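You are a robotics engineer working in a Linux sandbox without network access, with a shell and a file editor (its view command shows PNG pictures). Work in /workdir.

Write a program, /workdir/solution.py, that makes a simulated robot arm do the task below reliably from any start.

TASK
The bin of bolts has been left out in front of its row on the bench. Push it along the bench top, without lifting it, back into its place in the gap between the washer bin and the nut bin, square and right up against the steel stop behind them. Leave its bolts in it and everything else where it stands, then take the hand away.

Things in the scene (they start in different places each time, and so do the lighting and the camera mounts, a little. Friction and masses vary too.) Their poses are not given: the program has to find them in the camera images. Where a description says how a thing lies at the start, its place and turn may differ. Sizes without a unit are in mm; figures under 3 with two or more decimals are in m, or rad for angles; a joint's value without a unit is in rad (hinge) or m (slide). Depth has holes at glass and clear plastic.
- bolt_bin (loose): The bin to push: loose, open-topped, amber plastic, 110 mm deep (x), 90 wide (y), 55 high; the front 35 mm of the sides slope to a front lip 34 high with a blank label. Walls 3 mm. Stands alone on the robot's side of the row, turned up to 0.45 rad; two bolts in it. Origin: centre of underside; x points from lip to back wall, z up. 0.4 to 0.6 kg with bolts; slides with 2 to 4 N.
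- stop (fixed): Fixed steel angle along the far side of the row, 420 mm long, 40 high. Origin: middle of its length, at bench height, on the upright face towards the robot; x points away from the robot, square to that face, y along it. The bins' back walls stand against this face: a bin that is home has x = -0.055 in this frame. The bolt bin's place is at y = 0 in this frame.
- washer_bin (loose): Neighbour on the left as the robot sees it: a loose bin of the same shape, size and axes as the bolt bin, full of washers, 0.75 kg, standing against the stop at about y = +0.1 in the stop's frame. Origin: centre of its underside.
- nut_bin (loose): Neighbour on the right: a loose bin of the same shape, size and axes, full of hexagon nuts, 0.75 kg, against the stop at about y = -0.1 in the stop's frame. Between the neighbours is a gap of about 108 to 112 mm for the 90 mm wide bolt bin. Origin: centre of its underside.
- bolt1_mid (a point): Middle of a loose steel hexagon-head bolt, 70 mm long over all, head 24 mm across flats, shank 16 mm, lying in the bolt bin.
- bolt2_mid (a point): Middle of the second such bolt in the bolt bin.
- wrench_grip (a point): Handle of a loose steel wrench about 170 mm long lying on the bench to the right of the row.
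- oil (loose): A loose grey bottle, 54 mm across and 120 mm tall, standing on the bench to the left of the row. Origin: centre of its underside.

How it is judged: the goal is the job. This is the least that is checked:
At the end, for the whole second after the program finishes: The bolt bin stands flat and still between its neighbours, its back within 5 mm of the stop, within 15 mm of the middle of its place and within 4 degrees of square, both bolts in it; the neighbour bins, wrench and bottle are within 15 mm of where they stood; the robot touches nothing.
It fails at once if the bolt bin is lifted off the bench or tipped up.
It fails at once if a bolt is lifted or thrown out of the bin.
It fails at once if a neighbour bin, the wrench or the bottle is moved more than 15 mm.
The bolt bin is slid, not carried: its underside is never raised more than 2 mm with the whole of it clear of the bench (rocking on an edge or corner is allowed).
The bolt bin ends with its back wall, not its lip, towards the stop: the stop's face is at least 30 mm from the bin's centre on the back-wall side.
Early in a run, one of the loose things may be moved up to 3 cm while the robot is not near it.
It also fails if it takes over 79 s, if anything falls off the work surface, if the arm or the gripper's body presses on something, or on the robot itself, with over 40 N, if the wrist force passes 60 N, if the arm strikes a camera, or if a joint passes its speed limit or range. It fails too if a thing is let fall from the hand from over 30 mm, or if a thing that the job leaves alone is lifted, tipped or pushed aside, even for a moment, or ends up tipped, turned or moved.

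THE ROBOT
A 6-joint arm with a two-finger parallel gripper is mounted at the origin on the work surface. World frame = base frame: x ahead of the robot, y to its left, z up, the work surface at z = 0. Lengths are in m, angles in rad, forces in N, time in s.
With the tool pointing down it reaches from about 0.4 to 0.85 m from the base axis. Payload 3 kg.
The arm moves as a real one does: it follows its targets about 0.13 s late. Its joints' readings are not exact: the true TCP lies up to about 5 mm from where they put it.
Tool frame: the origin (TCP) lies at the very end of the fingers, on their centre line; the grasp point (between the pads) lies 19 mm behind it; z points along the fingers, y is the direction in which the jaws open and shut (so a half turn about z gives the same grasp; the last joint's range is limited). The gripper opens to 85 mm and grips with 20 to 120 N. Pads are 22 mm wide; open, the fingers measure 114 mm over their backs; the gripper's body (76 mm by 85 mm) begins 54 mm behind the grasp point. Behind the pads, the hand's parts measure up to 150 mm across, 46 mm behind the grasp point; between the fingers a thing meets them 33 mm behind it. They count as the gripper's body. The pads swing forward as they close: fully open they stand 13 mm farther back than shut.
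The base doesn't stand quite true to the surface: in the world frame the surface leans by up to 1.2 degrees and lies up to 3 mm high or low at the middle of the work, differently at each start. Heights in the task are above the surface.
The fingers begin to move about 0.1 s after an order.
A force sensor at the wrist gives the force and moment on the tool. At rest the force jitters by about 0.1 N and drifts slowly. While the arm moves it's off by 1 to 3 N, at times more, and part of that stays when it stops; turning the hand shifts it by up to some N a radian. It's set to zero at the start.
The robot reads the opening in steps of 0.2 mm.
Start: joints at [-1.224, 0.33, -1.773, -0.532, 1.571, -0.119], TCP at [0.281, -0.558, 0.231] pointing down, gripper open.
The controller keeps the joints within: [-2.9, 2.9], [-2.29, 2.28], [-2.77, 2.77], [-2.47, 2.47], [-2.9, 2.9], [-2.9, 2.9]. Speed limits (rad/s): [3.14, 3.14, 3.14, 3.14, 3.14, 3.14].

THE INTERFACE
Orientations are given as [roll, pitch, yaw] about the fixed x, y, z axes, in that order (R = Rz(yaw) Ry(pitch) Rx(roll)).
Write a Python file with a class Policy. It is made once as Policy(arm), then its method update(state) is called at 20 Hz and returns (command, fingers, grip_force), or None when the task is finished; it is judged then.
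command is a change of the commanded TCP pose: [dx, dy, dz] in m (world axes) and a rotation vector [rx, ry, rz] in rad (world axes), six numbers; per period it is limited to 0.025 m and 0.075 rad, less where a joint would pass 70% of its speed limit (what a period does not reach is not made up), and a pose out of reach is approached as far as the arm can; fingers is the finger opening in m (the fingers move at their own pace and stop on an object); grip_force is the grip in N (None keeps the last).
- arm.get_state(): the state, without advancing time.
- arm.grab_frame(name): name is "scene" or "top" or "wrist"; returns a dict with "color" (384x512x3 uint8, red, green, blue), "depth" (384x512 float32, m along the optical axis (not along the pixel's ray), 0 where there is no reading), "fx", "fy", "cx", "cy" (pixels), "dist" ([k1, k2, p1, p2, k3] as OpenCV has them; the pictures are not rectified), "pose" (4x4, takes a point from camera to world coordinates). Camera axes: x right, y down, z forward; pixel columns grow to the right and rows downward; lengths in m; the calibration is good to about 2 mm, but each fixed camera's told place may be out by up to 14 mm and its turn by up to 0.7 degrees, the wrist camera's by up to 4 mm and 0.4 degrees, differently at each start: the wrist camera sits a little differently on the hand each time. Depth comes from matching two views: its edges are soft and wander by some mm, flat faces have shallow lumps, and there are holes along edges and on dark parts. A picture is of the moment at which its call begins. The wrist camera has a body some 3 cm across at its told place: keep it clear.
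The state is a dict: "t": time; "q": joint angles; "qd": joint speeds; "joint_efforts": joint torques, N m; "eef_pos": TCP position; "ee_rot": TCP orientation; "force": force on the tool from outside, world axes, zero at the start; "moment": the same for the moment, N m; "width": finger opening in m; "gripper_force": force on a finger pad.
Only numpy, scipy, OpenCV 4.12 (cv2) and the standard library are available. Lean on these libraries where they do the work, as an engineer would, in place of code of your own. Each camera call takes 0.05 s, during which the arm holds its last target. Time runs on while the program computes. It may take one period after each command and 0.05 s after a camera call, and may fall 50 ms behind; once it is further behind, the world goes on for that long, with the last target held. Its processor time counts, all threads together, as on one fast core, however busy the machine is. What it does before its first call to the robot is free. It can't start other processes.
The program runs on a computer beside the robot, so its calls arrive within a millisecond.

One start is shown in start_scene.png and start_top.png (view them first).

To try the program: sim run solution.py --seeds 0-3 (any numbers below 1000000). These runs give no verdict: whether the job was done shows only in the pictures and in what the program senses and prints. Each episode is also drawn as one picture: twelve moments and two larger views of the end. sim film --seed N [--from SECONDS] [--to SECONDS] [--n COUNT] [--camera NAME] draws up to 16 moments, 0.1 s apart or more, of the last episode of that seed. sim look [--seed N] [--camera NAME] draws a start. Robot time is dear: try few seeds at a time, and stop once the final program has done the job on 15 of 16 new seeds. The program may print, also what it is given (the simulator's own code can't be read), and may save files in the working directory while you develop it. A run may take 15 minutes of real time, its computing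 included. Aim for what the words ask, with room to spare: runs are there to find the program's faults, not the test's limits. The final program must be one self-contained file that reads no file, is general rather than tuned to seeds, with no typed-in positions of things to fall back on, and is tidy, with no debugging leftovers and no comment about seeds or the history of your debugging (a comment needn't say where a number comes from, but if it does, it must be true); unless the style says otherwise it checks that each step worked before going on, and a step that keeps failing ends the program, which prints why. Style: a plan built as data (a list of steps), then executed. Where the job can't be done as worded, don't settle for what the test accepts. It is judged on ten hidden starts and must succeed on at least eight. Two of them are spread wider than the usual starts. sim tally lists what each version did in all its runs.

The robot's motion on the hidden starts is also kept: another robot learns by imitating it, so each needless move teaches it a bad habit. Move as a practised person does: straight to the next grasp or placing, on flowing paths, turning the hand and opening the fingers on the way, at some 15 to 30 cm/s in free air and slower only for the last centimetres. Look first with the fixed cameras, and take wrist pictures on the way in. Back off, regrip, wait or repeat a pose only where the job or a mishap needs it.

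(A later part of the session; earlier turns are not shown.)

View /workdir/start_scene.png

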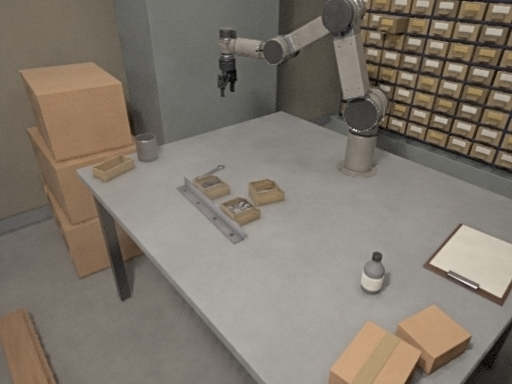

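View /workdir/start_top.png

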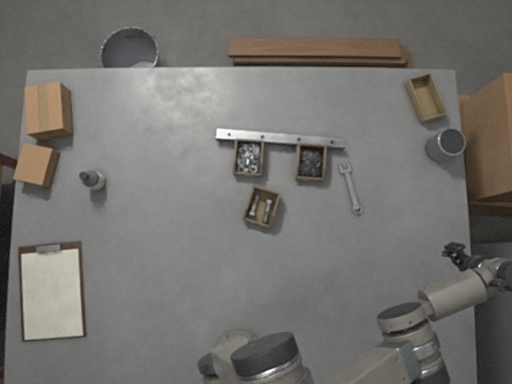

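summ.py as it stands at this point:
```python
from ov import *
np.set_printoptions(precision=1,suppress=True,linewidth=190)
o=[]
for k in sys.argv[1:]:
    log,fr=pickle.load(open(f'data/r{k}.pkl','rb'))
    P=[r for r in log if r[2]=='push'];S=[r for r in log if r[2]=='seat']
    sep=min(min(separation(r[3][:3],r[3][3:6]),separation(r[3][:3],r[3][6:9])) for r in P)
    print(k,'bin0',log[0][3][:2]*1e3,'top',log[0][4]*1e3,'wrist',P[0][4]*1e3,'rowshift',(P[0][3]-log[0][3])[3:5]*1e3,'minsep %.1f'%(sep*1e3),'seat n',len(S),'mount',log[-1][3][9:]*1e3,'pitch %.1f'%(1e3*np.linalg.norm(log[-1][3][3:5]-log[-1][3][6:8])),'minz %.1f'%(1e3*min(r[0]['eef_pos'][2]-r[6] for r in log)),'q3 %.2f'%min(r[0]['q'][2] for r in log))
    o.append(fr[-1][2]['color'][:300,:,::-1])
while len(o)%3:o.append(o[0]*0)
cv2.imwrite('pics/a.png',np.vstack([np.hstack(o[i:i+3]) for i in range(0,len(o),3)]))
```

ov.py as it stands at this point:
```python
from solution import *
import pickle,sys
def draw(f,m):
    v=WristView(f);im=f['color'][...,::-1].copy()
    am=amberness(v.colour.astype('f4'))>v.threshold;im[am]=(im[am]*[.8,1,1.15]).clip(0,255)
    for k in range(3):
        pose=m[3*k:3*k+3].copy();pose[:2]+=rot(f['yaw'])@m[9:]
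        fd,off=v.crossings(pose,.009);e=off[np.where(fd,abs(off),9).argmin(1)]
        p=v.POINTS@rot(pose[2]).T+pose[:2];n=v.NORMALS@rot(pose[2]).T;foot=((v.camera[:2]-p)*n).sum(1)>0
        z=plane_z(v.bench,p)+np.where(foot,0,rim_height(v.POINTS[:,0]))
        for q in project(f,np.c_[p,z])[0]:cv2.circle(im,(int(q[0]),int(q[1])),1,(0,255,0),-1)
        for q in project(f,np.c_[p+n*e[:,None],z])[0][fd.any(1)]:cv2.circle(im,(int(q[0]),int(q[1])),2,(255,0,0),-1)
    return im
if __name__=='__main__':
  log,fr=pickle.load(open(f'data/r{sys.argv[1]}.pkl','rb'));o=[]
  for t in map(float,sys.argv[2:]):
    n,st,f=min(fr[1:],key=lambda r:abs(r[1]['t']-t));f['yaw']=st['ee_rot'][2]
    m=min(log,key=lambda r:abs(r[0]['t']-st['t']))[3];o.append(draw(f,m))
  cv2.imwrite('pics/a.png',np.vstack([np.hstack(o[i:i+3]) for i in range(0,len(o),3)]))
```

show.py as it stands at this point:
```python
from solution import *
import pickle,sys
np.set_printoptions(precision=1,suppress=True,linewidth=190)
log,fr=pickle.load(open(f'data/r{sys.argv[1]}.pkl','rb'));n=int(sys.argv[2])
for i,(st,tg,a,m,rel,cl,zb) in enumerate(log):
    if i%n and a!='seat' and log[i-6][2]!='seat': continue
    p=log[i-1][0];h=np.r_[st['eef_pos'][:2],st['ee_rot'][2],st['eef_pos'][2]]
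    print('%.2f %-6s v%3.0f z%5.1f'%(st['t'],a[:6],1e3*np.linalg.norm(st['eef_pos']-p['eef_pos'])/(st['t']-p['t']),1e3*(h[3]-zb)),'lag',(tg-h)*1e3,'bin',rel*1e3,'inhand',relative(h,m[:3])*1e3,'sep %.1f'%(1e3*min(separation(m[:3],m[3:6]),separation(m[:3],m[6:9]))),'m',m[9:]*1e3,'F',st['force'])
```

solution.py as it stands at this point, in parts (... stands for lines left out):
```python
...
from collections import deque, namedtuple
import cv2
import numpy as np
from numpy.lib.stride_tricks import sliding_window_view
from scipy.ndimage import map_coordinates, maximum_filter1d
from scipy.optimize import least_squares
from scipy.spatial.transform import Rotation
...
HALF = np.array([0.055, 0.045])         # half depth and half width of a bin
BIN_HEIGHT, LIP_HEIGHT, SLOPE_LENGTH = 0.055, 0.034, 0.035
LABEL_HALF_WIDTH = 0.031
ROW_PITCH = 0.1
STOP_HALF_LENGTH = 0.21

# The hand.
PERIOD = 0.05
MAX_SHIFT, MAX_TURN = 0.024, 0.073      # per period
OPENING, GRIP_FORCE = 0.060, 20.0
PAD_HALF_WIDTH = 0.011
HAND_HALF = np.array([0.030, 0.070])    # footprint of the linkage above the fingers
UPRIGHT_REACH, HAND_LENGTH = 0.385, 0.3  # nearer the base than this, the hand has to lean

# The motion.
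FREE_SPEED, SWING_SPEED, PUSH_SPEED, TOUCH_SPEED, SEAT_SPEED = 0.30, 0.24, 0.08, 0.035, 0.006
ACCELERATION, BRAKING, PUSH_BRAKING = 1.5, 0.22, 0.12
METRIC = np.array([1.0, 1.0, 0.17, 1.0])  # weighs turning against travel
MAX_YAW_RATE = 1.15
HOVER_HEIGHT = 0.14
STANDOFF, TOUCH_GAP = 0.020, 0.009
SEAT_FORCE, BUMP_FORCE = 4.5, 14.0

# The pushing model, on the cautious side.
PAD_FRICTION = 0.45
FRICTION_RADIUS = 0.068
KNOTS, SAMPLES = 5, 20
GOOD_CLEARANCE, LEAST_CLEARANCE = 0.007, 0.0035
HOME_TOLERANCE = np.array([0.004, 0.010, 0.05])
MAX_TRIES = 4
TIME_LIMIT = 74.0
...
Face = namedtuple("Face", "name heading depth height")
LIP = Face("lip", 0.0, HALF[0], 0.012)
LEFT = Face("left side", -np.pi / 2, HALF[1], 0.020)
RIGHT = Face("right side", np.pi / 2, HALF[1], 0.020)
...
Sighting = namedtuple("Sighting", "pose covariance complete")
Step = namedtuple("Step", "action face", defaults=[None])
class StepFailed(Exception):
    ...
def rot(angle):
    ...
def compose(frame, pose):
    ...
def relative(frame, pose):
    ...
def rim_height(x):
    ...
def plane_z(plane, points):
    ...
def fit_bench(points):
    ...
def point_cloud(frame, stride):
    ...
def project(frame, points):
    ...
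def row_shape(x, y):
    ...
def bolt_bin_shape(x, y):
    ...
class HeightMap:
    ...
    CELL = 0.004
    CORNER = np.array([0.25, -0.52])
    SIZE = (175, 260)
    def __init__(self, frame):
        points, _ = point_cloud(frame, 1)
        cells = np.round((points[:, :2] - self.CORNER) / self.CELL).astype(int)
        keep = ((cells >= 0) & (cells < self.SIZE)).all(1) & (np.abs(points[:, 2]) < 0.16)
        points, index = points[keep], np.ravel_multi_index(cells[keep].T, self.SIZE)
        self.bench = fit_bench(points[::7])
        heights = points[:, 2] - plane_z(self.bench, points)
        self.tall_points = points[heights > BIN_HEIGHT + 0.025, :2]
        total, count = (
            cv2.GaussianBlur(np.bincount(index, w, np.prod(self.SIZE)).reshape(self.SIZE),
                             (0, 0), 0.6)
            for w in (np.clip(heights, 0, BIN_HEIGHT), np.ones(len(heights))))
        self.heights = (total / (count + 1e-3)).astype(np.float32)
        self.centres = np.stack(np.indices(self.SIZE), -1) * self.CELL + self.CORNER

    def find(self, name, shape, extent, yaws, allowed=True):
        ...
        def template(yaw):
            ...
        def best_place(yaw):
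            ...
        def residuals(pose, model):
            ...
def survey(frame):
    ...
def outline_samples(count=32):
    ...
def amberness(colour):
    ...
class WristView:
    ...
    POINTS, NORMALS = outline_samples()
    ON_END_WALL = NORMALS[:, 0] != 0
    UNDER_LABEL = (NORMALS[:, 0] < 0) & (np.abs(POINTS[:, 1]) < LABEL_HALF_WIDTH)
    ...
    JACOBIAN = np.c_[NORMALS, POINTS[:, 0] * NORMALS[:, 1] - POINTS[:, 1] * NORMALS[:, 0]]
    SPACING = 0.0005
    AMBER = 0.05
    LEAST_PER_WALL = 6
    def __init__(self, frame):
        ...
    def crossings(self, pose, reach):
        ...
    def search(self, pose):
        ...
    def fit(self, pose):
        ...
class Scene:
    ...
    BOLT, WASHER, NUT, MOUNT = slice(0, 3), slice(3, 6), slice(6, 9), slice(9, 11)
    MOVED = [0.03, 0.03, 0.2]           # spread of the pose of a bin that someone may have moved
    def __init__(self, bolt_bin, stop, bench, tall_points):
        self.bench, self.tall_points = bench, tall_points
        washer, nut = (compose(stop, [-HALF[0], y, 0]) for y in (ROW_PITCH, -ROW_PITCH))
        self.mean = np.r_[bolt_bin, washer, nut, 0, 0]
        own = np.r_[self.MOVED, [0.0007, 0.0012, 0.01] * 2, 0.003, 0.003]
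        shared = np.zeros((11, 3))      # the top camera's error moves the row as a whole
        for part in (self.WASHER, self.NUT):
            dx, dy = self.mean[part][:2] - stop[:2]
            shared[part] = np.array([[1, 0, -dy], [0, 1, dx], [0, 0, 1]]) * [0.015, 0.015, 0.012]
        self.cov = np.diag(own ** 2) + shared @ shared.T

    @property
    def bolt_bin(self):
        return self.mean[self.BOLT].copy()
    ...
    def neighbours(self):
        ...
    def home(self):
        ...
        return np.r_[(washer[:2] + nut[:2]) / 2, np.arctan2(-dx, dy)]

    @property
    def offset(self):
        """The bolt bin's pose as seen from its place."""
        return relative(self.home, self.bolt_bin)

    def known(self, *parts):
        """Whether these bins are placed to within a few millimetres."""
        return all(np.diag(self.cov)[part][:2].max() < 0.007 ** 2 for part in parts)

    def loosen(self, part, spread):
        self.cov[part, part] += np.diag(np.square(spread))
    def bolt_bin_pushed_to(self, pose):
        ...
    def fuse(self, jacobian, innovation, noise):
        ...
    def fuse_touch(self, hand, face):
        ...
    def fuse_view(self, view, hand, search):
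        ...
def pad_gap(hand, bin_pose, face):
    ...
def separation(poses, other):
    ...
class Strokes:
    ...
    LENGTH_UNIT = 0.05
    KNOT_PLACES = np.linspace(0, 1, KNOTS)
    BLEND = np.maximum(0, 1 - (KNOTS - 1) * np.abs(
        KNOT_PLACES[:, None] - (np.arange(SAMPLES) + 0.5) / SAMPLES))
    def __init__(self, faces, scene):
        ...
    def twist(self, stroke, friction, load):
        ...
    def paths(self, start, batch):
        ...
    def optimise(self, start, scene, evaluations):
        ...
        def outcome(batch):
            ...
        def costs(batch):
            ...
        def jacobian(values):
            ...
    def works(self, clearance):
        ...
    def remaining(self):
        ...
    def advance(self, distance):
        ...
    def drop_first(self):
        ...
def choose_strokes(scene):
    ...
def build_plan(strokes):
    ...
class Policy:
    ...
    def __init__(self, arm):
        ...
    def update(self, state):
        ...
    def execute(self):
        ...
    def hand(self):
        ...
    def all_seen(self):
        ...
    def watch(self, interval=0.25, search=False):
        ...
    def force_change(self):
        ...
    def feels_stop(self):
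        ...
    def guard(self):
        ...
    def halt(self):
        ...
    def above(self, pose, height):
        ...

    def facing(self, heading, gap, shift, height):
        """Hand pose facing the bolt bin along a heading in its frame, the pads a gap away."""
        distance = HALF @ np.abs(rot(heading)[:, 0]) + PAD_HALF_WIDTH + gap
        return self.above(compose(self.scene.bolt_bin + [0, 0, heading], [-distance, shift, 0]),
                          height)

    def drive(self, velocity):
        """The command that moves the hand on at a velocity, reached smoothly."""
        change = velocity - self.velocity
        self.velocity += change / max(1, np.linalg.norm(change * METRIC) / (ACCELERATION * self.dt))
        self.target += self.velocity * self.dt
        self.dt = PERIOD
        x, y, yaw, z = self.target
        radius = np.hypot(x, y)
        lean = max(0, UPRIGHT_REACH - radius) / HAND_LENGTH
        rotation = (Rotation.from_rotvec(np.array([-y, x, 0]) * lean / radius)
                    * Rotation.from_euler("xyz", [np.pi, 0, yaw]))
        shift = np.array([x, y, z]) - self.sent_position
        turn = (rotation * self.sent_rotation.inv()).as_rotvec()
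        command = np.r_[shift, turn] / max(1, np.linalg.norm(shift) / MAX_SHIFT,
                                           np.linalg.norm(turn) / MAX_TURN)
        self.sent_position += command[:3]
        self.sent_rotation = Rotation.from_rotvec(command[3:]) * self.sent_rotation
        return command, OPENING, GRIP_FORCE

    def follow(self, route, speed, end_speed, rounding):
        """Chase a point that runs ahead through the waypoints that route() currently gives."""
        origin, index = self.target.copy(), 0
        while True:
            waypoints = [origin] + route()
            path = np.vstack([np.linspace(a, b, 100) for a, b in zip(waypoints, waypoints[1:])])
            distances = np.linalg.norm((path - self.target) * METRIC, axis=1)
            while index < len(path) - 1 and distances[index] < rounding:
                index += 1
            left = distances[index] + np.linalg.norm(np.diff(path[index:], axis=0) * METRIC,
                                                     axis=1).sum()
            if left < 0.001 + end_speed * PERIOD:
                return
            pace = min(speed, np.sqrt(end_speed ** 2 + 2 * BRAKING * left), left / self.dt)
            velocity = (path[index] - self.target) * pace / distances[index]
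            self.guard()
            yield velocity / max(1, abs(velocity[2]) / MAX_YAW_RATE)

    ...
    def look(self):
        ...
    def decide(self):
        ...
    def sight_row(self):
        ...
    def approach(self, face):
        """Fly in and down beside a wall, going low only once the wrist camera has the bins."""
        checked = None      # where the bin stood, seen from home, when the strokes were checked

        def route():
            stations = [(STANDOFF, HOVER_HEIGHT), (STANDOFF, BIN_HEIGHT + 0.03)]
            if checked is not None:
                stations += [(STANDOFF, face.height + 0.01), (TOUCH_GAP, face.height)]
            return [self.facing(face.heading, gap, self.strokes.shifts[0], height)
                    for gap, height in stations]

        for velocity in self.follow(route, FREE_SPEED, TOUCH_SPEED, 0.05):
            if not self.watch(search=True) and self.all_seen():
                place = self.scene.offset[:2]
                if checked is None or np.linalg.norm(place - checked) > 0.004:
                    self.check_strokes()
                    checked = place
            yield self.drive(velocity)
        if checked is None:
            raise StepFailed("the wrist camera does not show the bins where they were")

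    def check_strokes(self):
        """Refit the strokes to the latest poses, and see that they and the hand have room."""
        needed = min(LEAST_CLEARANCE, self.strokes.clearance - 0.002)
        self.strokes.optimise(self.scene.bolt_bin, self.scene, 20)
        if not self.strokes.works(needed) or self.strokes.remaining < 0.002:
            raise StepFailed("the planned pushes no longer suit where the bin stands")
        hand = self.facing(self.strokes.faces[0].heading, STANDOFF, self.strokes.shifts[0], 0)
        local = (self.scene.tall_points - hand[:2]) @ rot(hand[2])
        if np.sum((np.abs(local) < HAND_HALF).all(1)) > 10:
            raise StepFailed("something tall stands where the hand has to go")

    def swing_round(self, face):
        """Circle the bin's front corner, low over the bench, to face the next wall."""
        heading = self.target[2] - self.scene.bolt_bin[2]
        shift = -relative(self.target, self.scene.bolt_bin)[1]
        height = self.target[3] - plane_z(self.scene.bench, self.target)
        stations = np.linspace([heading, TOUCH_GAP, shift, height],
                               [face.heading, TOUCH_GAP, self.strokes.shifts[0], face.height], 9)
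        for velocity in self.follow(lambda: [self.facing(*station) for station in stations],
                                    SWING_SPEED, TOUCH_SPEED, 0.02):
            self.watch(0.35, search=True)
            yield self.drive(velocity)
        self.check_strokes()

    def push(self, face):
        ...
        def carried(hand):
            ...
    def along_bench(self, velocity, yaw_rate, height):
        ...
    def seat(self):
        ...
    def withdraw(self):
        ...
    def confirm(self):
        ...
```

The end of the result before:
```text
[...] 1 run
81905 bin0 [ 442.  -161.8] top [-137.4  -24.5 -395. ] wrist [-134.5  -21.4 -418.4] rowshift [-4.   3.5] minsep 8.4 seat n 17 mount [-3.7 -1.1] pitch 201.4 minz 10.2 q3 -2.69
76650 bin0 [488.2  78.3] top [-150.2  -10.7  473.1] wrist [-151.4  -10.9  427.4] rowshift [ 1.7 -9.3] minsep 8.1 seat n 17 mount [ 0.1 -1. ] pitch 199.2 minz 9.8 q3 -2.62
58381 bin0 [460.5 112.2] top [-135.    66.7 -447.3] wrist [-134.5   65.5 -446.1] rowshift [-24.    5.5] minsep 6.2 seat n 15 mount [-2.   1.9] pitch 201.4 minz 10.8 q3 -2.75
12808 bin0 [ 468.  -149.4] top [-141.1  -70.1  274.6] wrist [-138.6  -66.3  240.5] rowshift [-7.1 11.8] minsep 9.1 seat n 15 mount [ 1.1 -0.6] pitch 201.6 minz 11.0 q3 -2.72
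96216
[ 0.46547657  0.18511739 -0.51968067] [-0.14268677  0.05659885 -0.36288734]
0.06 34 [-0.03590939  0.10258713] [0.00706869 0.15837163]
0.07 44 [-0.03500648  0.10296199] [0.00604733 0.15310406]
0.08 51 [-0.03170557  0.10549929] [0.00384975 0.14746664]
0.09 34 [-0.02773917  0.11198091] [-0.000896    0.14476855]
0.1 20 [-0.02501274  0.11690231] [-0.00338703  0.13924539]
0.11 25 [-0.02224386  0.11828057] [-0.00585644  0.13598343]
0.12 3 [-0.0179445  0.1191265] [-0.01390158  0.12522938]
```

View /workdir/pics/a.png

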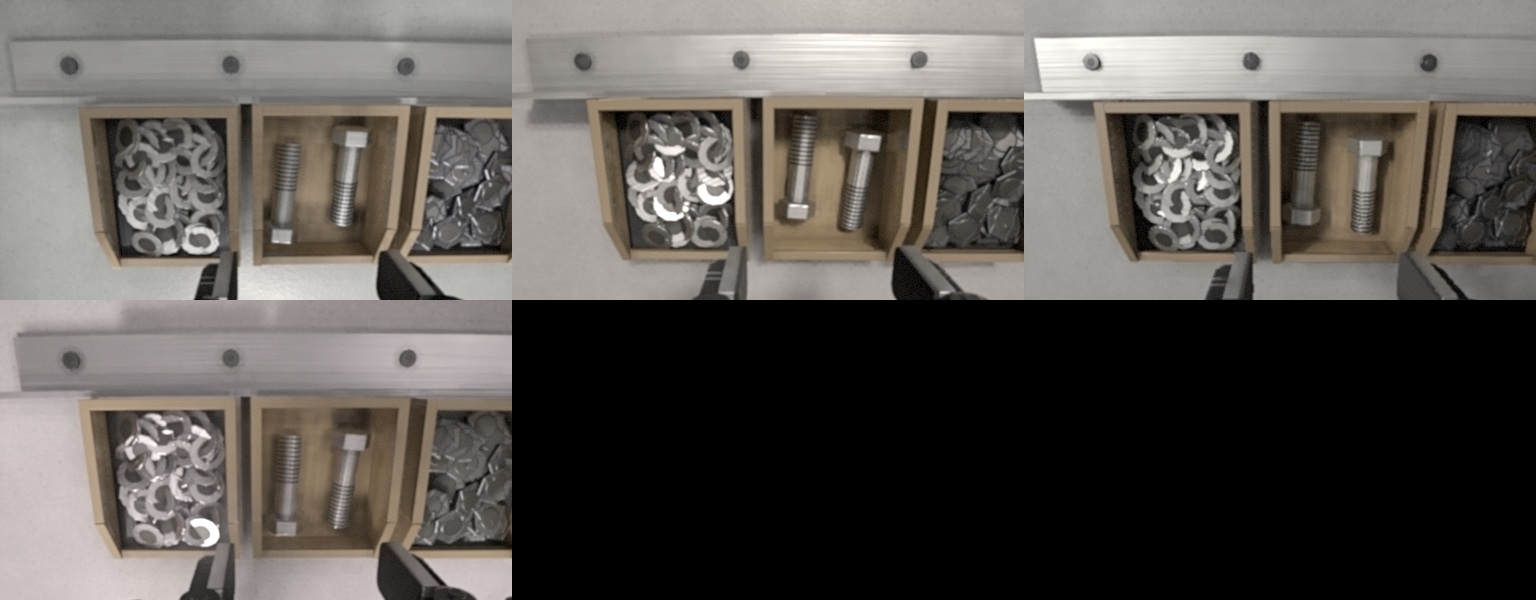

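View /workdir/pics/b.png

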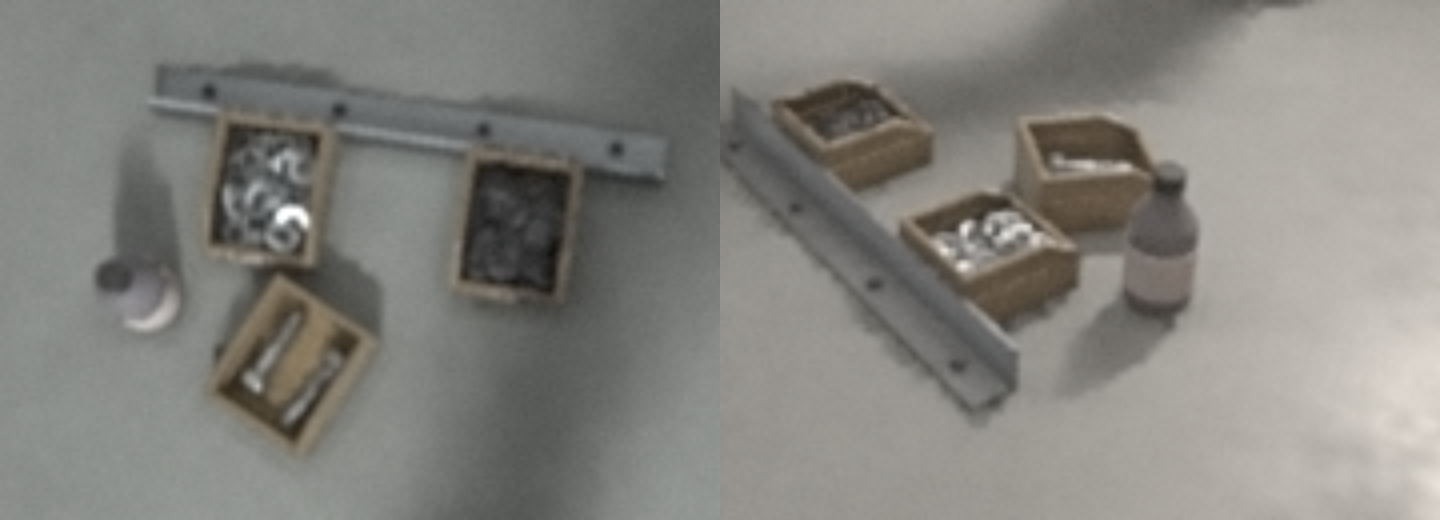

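```bash
cd /workdir; cat > ed.py <<'E'
s=open('solution.py').read()
def R(a,b):
    global s
    assert s.count(a)==1,(s.count(a),a); s=s.replace(a,b)
R('''HAND_HALF = np.array([0.030, 0.070])    # footprint of the linkage above the fingers
''','''LINKAGE_HALF = (0.020, 0.085)           # half thickness and, with a margin, half width
BODY_HALF, BODY_HEIGHT = (0.038, 0.052), 0.070
''')
R("STANDOFF, TOUCH_GAP = 0.020, 0.009","STANDOFF, TOUCH_GAP, LEAST_STANDOFF = 0.020, 0.009, 0.005")
R("self.tall_points = points[heights > BIN_HEIGHT + 0.025, :2]","self.tall_points = np.c_[points[:, :2], heights][heights > BIN_HEIGHT + 0.015]")
R('''        self.bench, self.tall_points = bench, tall_points
''','''        self.bench = bench
''')
R('''        self.cov = np.diag(own ** 2) + shared @ shared.T
''','''        self.cov = np.diag(own ** 2) + shared @ shared.T
        # Tall things are kept relative to the row, so that they share its corrections.
        self.tall_places = (tall_points[:, :2] - self.home[:2]) @ rot(self.home[2])
        self.tall_heights = tall_points[:, 2]
''')
R('''    def known(self''','''    def room_behind(self, hand, height):
        """How far the hand, at a height above the bench, can back up before something tall."""
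        hand = relative(self.home, hand)
        x, y = ((self.tall_places - hand[:2]) @ rot(hand[2])).T
        at_body = (self.tall_heights > height + BODY_HEIGHT) & (np.abs(y) < BODY_HALF[1])
        room = -x - np.where(at_body, BODY_HALF[0], LINKAGE_HALF[0])
        room = np.sort(room[(x < 0) & (np.abs(y) < LINKAGE_HALF[1])])
        return room[2] if len(room) > 2 else np.inf      # a stray point or two do not count

    def known(self''')
R("def follow(self, route, speed, end_speed, rounding):","def follow(self, route, speed, end_speed, rounding, braking=BRAKING):")
R("2 * BRAKING * left","2 * braking * left")
R('''    def drive(self''','''    def standoff(self):
        """The gap at which to come down beside the next wall: less if room is short."""
        face = self.strokes.faces[0]
        hand = self.facing(face.heading, 0, self.strokes.shifts[0], face.height)
        gap = min(STANDOFF, self.scene.room_behind(hand, face.height) / 2)
        if gap < LEAST_STANDOFF:
            raise StepFailed("something tall stands where the hand has to go")
        return gap

    def drive(self''')
a=s.index("            stations = [(STANDOFF, HOVER");b=s.index("            if not self.watch(search=True) and")
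s=s[:a]+'''            standoff = self.standoff()
            stations = [(standoff, HOVER_HEIGHT), (standoff, BIN_HEIGHT + 0.03)]
            if checked is not None:
                stations += [(standoff, face.height + 0.01),
                             (min(standoff, TOUCH_GAP), face.height)]
            return [self.facing(face.heading, gap, self.strokes.shifts[0], height)
                    for gap, height in stations]

        rounding, braking = (0.05, BRAKING) if self.standoff() == STANDOFF else (0.025, BRAKING / 4)
        for velocity in self.follow(route, FREE_SPEED, TOUCH_SPEED, rounding, braking):
'''+s[b:]
a=s.index("        hand = self.facing(self.strokes.faces[0].heading, STANDOFF");b=s.index("\n    def swing_round")
s=s[:a]+s[b:]
R("and see that they and the hand have room.","and see that they still do the job.")
open('solution.py','w').write(s)
E
python3 ed.py; cat solution.py wrap.txt > dev.py; sim run dev.py --seeds 18 | tee out.txt
sp(){ (cat dev.py; echo "
_s=survey
def survey(f):
    sc=_s(f); sc.mean[:3]+=$2; return sc") > spoof.py; sim run spoof.py --seeds $1 | tee -a out.txt; }
sp 2 "[0,-.03,-.1]"; sp 11 "[-.015,.026,0]"; sp 24 "[.02,.022,.1]"; python3 summ.py $(awk '/^ *log /{print $2}' out.txt); sim film --seed 18 --from 3 --to 7 --n 9 --camera scene
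```

View /workdir/pics/a.png

```text
seed 18: ran (15.32 s, 0.07 s of it while the program computed)
  peaks (forces smoothed over 0.04 s; joint_speed as a share of its limit): {'wrist_N': 19.1, 'joint_speed': 0.45}
  printed:
    Pushing on the left side, then the lip.
    The bin is home: 0.1 mm short, -5.5 mm to the left, turned -0.1 degrees.
    done at 12.9667
    log 96216
seed 18 drawn, picture: /workdir/pics/film_19_18.png
1 run
seed 2: ran (13.26 s, 0.06 s of it while the program computed)
  peaks (forces smoothed over 0.04 s; joint_speed as a share of its limit): {'wrist_N': 18.78, 'joint_speed': 0.58}
  printed:
    Pushing on the lip.
    Step 'approach' failed: the planned pushes no longer suit where the bin stands.
    Pushing on the left side, then the lip.
    The bin is home: -0.6 mm short, -0.9 mm to the left, turned 0.0 degrees.
    done at 10.9083
    log 76114
seed 2 drawn, picture: /workdir/pics/film_20_2.png
1 run
seed 11: ran (9.47 s, 0.07 s of it while the program computed)
  peaks (forces smoothed over 0.04 s; joint_speed as a share of its limit): {'wrist_N': 19.5, 'joint_speed': 0.53}
  printed:
    Pushing on the lip.
    The bin is home: 0.0 mm short, -2.1 mm to the left, turned 0.8 degrees.
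    done at 7.1167
    log 4854
seed 11 drawn, picture: /workdir/pics/film_21_11.png
1 run
seed 24: ran (13.14 s, 0.09 s of it while the program computed)
  peaks (forces smoothed over 0.04 s; joint_speed as a share of its limit): {'wrist_N': 16.29, 'joint_speed': 0.46}
  printed:
    Pushing on the right side, then the lip.
    The bin is home: -0.5 mm short, -0.7 mm to the left, turned 0.2 degrees.
    done at 10.7917
    log 3206
seed 24 drawn, picture: /workdir/pics/film_22_24.png
1 run
96216 bin0 [465.5 185.1] top [-142.7   56.6 -362.9] wrist [-136.5   58.3 -430.3] rowshift [-21.2   2.6] minsep 8.4 seat n 16 mount [-3.2 -1. ] pitch 202.5 minz 10.8 q3 -2.69
76114 bin0 [511.2  -8.4] top [-144.8   -1.7   32.7] wrist [-150.2   25.5  114. ] rowshift [-18.5   3.9] minsep 9.7 seat n 16 mount [-4.4 -2.7] pitch 200.5 minz 10.1 q3 -2.64
4854 bin0 [415.7 -17.9] top [-163.3  -11.1  238. ] wrist [-144.   -33.1  250. ] rowshift [8.4 4.3] minsep 6.9 seat n 10 mount [-4.6 -2.4] pitch 201.5 minz 11.5 q3 -2.74
3206 bin0 [ 485.7 -126.1] top [-116.2  -52.6  190.9] wrist [-136.6  -69.6   82.4] rowshift [  5.2 -13.2] minsep 9.1 seat n 14 mount [0.8 1.8] pitch 200.4 minz 11.2 q3 -2.67
picture: /workdir/pics/part_6_18.png
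```

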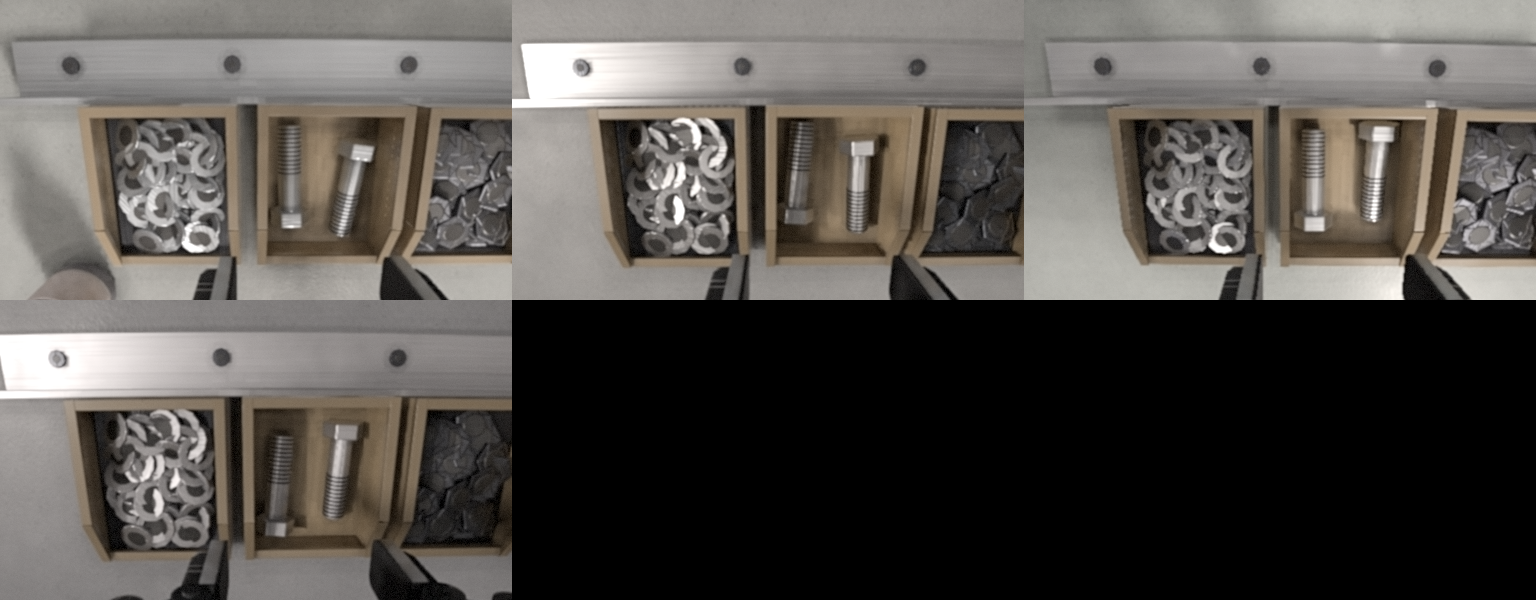

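```bash
cd /workdir; cat > t6.py <<'E'
from ov import *
np.set_printoptions(precision=1,suppress=True,linewidth=220)
log,fr=pickle.load(open(f'data/r{sys.argv[1]}.pkl','rb'));H=np.r_[(log[-1][3][3:5]+log[-1][3][6:8])/2,log[-1][3][5]]
for n,st,f in fr[1:]:
    r=min(log,key=lambda r:abs(r[0]['t']-st['t']));m=r[3];v=WristView(f);o=''
    for k in range(3):
        p=m[3*k:3*k+3].copy();o+=' | %s '%(relative(H,p)[:2]*1e3);p[:2]+=rot(st['ee_rot'][2])@m[9:]
        fd,off=v.crossings(p,.006);e=off[np.where(fd,abs(off),9).argmin(1)].reshape(4,-1);g=fd.any(1).reshape(4,-1)
        o+=' '.join('%s%.1f(%d)'%('BFLR'[i],1e3*np.median(e[i][g[i]]),g[i].sum()) for i in range(4) if g[i].sum()>3)
    P=point_cloud(f,2)[0];h=P[:,2]-plane_z(v.bench,P)
    print('%.1f %s z%.0f'%(st['t'],r[2][:4],st['eef_pos'][2]*1e3),m[9:]*1e3,o)
E
python3 t6.py 96216; python3 show.py 96216 2 | sed -n 26,50p | cut -c1-175;  sim film --seed 18 --from 0 --to 12.9 --n 2 --camera top > f.txt; cp $(grep -o '/workdir.*png' f.txt) pics/b.png
```

View /workdir/pics/b.png

View /workdir/pics/part_6_18.png

```text
2.4 appr z174 [ 0.1 -0.5]  | [-125.2   64.4] R4.5(12) | [  4.7 101.8]  | [ -0.2 -98.2] B-0.2(32) F-3.5(14) L-0.2(6) R-0.2(32)
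2.6 appr z166 [ 0.1 -0.6]  | [-135.5   61.5] B-1.2(10) F-0.7(9) R0.3(32) | [  4.  101.7]  | [ -0.2 -98.3] B-0.2(32) F-1.2(12) L-1.2(25) R-0.2(32)
2.9 appr z163 [ 0.4 -0.6]  | [-135.5   61.5] B-1.7(11) F-0.2(23) R0.3(32) | [  3.4 102. ]  | [ -0.3 -98. ] B-0.2(26) F-0.7(14) L-1.7(25) R-1.7(30)
3.1 appr z159 [0.6 0.7]  | [-137.1   61.6] B-4.7(21) F-0.2(21) L-0.2(21) R-0.2(32) | [  1.4 102.7] R-0.2(23) | [ -1.7 -98.2] B-0.2(14) F-0.2(14) L-1.2(25) R1.3(11)
3.4 appr z156 [0.9 1.2]  | [-137.8   61.8] B-1.2(21) F-0.2(31) L-0.7(30) R-0.2(32) | [ -0.4 102.8] B-0.2(11) R0.0(28) | [ -2.3 -98.2] F-0.2(14) L-0.7(23) R0.3(14)
3.6 appr z152 [0.8 2. ]  | [-138.7   61.7] B-0.2(23) F-0.2(32) L-0.7(27) R-2.7(24) | [ -1.7 102.8] B-0.2(18) F0.3(9) R-0.2(32) | [ -3.2 -98.7] F-0.2(7) L-1.7(19)
3.9 appr z149 [0.7 2. ]  | [-138.7   61.8] B-0.2(22) F-0.2(32) L-0.7(31) R-0.7(32) | [ -1.9 102.9] B-0.2(25) F0.5(6) R-0.7(30) | [ -3.1 -98.8] F0.3(7) L-0.7(30)
4.1 appr z142 [1.  2.3]  | [-139.2   61.9] B-0.2(23) F-0.2(32) L-0.7(30) R0.8(32) | [ -2.4 103.6] B-0.2(32) F-0.7(9) L-1.7(4) R-2.5(32) | [ -3.6 -98.6] F-0.2(7) L-0.2(26)
4.4 appr z119 [1.  2.5]  | [-139.5   61.7] B0.3(23) F-0.7(32) L-0.7(29) R0.8(32) | [ -2.7 103.7] B-0.2(25) F-0.7(10) L-2.2(7) R-0.7(32) | [ -3.8 -98.7] L-0.2(17)
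4.6 appr z96 [1.1 2.6]  | [-139.6   61.6] B-0.2(23) F-0.7(32) L-0.7(28) | [ -2.8 103.6] B-0.2(18) F-0.7(5) L-2.2(4) R-0.2(32) | [ -3.9 -98.8] L0.3(5)
4.9 appr z73 [1.1 2.6]  | [-139.6   61.5] B-0.2(21) F-0.2(32) L-0.2(28) | [ -2.8 103.6] R-0.5(32) | [ -3.9 -98.8] 
5.1 appr z53 [1.1 2.6]  | [-139.5   61.4] B-0.2(18) F-0.2(31) L-0.2(27) | [ -2.8 103.6] R-0.2(24) | [ -3.9 -98.9] 
5.4 appr z38 [1.  2.7]  | [-139.4   61.3] B-0.2(17) F-0.2(29) L-0.2(26) | [ -2.7 103.6] R-0.2(20) | [ -3.8 -98.9] 
5.6 push z28 [1.  2.7]  | [-139.4   61.3] B0.3(16) F-0.2(29) L-0.2(23) | [ -2.7 103.6] R-0.2(18) | [ -3.8 -98.9] 
5.9 push z25 [0.7 3.1]  | [-139.9   60.8] B-0.2(19) F-0.2(32) L0.3(17) | [ -3.2 103.9] R-0.7(17) | [ -4.2 -98.7] 
6.1 push z23 [-2.2  3.3]  | [-144.   50.] B-0.2(21) F-0.2(32) L0.3(17) | [ -4.6 101.9] R-2.5(14) | [  -5.5 -100.8] 
6.4 push z23 [-2.7  2.6]  | [-149.7   33.9] B-0.2(22) F-0.2(32) L0.3(21) | [ -4.4 100.3] R1.8(15) | [  -5.2 -102.3] 
6.6 push z23 [-3.  2.]  | [-154.    18.4] B0.3(24) F-0.2(32) L0.3(24) | [-3.9 99.1] R1.3(14) | [  -4.8 -103.5] 
7.1 swin z25 [-2.9  1.6]  | [-154.7   11.6] B-0.2(20) F-0.2(32) L0.3(29) | [-3.4 98.8] F-0.2(11) R0.8(11) | [  -4.3 -103.8] 
7.4 swin z25 [-3.   0.1]  | [-153.3   10.7] B0.3(9) F-0.2(32) L-0.7(32) R1.3(5) | [-2.1 97.9] F0.3(12) R1.3(5) | [  -2.9 -104.7] 
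7.8 swin z22 [-3.1 -0.9]  | [-152.3   10.2] F-0.2(32) L-0.7(26) | [-1.1 97.5]  | [  -2.  -105.1] 
8.1 swin z20 [-3.1 -1.7]  | [-151.4   10.1] F-0.2(32) L-0.2(22) R0.8(10) | [-0.4 97.2]  | [  -1.2 -105.3] 
8.5 push z19 [-3.1 -1.9]  | [-151.1   10.1] F-0.2(32) L-0.2(22) R0.8(16) | [-0.1 97.1]  | [  -0.9 -105.4] 
8.7 push z17 [-3. -2.]  | [-150.9   10.1] F-0.2(26) L0.3(22) R0.3(17) | [ 0.2 97.1]  | [  -0.7 -105.4] 
9.0 push z15 [-3. -2.]  | [-147.3    9.5] F0.0(16) L0.3(23) R0.8(16) | [ 0.2 97.1]  | [  -0.7 -105.4] 
9.2 push z16 [-3. -2.]  | [-135.2    7.7] F-0.2(16) L0.3(23) R0.8(16) | [ 0.1 97.1]  | [  -0.7 -105.4] 
9.5 push z16 [-3.1 -2. ]  | [-117.3    4.8] F0.3(16) L0.3(23) R0.3(17) | [ 0.2 97.1]  | [  -0.7 -105.5] 
9.7 push z17 [-3.1 -2. ]  | [-97.4   1.7] F0.3(16) L0.3(22) R0.3(17) | [ 0.2 97. ] F-1.7(5) | [  -0.7 -105.5] 
10.0 push z17 [-3.2 -2. ]  | [-77.6  -0.9] F0.3(16) L0.3(20) R0.3(17) | [ 0.2 97. ] F-3.2(4) | [  -0.6 -105.5] 
10.2 push z17 [-3.2 -2.1]  | [-57.8  -2.8] F0.3(16) L0.3(16) R0.3(17) | [ 0.9 97. ] F-0.7(18) | [   0.1 -105.5] 
10.5 push z19 [-3.2 -2.1]  | [-36.8  -3.9] F0.0(16) L0.3(12) R0.8(14) | [ 1.1 97. ] F-0.7(20) | [   0.1 -105.5] F0.5(6)
10.7 push z19 [-3.3 -2.2]  | [-17.7  -4.5] F0.0(16) L0.3(8) R0.3(8) | [ 1.2 97. ] F-0.2(20) | [   0.2 -105.5] F0.3(8)
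11.0 push z18 [-3.2 -1.7]  | [-6.2 -4.8] F0.0(16) L-0.2(6) R0.8(4) | [ 1.1 98.6] F-0.2(20) R-6.0(6) | [   0.1 -103.9] F0.3(9)
12.3 with z49 [-3.2 -1.2]  | [ 0.1 -4.7] F0.3(32) L-0.7(6) | [  0.8 100.5] F0.3(24) R-3.2(21) | [  -0.3 -102.1] F0.8(17)
12.6 with z105 [-3.2 -1. ]  | [-0.1 -5.5] F0.0(32) L-0.2(8) | [  0.6 101.3] F-0.2(32) L-3.2(9) R-0.7(23) | [  -0.6 -101.3] F0.3(31)
14.0 conf z127 [-3.2 -1. ]  | [-0.1 -5.5] F-0.7(32) L2.3(31) | [  0.6 101.3] F-0.2(23) L-5.2(32) R2.8(31) | [  -0.6 -101.3] F-0.2(22)
2.72 approa v190 z164.5 lag [  9.1  32.1 -45.2  -1.3] bin [-138.7   56.9 -413.8] inhand [-179.7  -11.6 1239.9] sep 15.2 m [ 0.1 -0.6] F [ 1.1  0.4 -0.1]
2.82 approa v177 z163.1 lag [  8.6  38.2 -66.7  -1.8] bin [-138.7   56.9 -413.8] inhand [-162.3  -15.2 1263.5] sep 15.2 m [ 0.1 -0.6] F [1.2 0.7 0.7]
2.97 approa v183 z159.9 lag [  9.2  33.3 -47.   -1.9] bin [-138.2   56.9 -417.6] inhand [-134.3  -19.7 1315.1] sep 14.6 m [ 0.4 -0.6] F [ 0.9 -0.1  0.3]
3.07 approa v181 z158.4 lag [ 11.   37.7 -48.   -2.5] bin [-138.2   56.9 -417.6] inhand [-116.7  -21.  1343.5] sep 14.6 m [ 0.4 -0.6] F [1.7 1.  0.1]
3.22 approa v180 z155.3 lag [  9.4  31.8 -36.2  -2.2] bin [-137.9   57.3 -421.5] inhand [ -88.7  -23.2 1381.9] sep 14.3 m [0.6 0.7] F [0.7 0.6 0.7]
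3.32 approa v171 z153.8 lag [  9.9  35.6 -40.5  -2.6] bin [-137.9   57.3 -421.5] inhand [ -72.   -22.4 1403.6] sep 14.3 m [0.6 0.7] F [0.6 0.5 0.4]
3.47 approa v167 z151.0 lag [  8.5  29.8 -32.1  -2.3] bin [-137.    58.3 -429.4] inhand [ -46.5  -20.3 1435.6] sep 13.2 m [0.9 1.2] F [0.9 1.1 0.3]
3.57 approa v157 z149.5 lag [  9.2  33.1 -36.8  -2.7] bin [-137.    58.3 -429.4] inhand [ -31.4  -17.8 1454.9] sep 13.2 m [0.9 1.2] F [0.5 0.8 0.6]
3.72 approa v154 z147.0 lag [  7.8  27.7 -28.9  -2.2] bin [-136.7   58.7 -430.2] inhand [  -8.   -13.7 1486. ] sep 12.9 m [0.8 2. ] F [ 1.   1.1 -0.1]
3.82 approa v146 z145.8 lag [  8.1  30.6 -32.4  -2.8] bin [-136.7   58.7 -430.2] inhand [   5.7  -10.2 1503.6] sep 12.9 m [0.8 2. ] F [ 0.9  0.5 -0.3]
3.97 approa v142 z144.2 lag [  5.9  23.8 -23.   -6.4] bin [-136.6   58.9 -430.3] inhand [  26.5   -4.3 1531.9] sep 12.8 m [0.7 2. ] F [ 0.6  0.3 -0.1]
4.07 approa v125 z142.0 lag [  4.7  18.6 -16.1 -17.4] bin [-136.6   58.9 -430.3] inhand [  38.    -0.1 1546.8] sep 12.8 m [0.7 2. ] F [1.6 2.2 1. ]
4.22 approa v116 z129.3 lag [  3.2   9.6  -4.8 -18.4] bin [-136.6   58.6 -430.3] inhand [  49.5    4.6 1562.3] sep 12.8 m [1.  2.3] F [ 1.9  1.  -0.6]
4.32 approa v108 z119.9 lag [  1.9   6.9  -1.9 -21.9] bin [-136.6   58.6 -430.3] inhand [  53.9    5.9 1566.8] sep 12.8 m [1.  2.3] F [ 1.   0.5 -0.5]
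4.47 approa v 98 z105.7 lag [ -1.3   3.5   0.9 -20.1] bin [-136.6   58.5 -429.9] inhand [  59.5    5.4 1571. ] sep 12.8 m [1.  2.5] F [ 0.8  0.6 -0.2]
4.57 approa v 93 z 97.3 lag [ -2.9   2.4   1.6 -22.9] bin [-136.6   58.5 -429.9] inhand [  61.6    4.9 1571.9] sep 12.8 m [1.  2.5] F [1.2 1.3 0.3]
4.72 approa v 97 z 82.4 lag [ -2.9   1.9   2.3 -18.6] bin [-136.5   58.4 -429.9] inhand [  62.4    5.4 1572.9] sep 12.8 m [1.1 2.6] F [ 1.3  0.2 -0.2]
4.82 approa v 91 z 73.6 lag [ -2.5   1.4   2.1 -19.3] bin [-136.5   58.4 -429.9] inhand [  62.6    6.  1572.8] sep 12.8 m [1.1 2.6] F [ 0.8  0.2 -0.3]
4.97 approa v 87 z 60.3 lag [ -1.9   1.1   1.8 -14.8] bin [-136.5   58.3 -430.1] inhand [  62.7    6.9 1572.4] sep 12.8 m [1.1 2.6] F [1.2 0.7 0.2]
5.07 approa v 77 z 52.8 lag [ -1.3   0.7   1.3 -15. ] bin [-136.5   58.3 -430.1] inhand [  62.7    7.5 1571.9] sep 12.8 m [1.1 2.6] F [ 0.7  1.  -0.4]
5.22 approa v 71 z 41.6 lag [ -0.4   0.4   0.5 -10.9] bin [-136.5   58.3 -430.4] inhand [  62.6    8.5 1571.1] sep 12.8 m [1.1 2.6] F [ 1.5  0.4 -0.3]
5.32 approa v 59 z 35.8 lag [ -0.2   0.3   0.2 -11. ] bin [-136.5   58.3 -430.4] inhand [  62.5    8.8 1570.9] sep 12.8 m [1.1 2.6] F [ 1.5  0.8 -0. ]
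5.47 push   v 54 z 27.4 lag [-0.5 -1.2  0.2 -6. ] bin [-136.5   58.3 -430.3] inhand [  62.2    9.3 1571. ] sep 12.8 m [1.  2.7] F [ 1.1  1.1 -0.3]
5.57 push   v 29 z 23.8 lag [-2.7 -4.8  0.1 -2.7] bin [-136.5   58.3 -430.3] inhand [  62.1    9.4 1571. ] sep 12.8 m [1.  2.7] F [ 1.4  0.7 -0.4]
5.72 push   v 29 z 22.0 lag [-2.4 -7.3  7.8 -1.2] bin [-136.5   58.2 -430.4] inhand [  59.6   11.5 1571. ] sep 12.8 m [1.  2.7] F [1.3 0.5 0.3]
```

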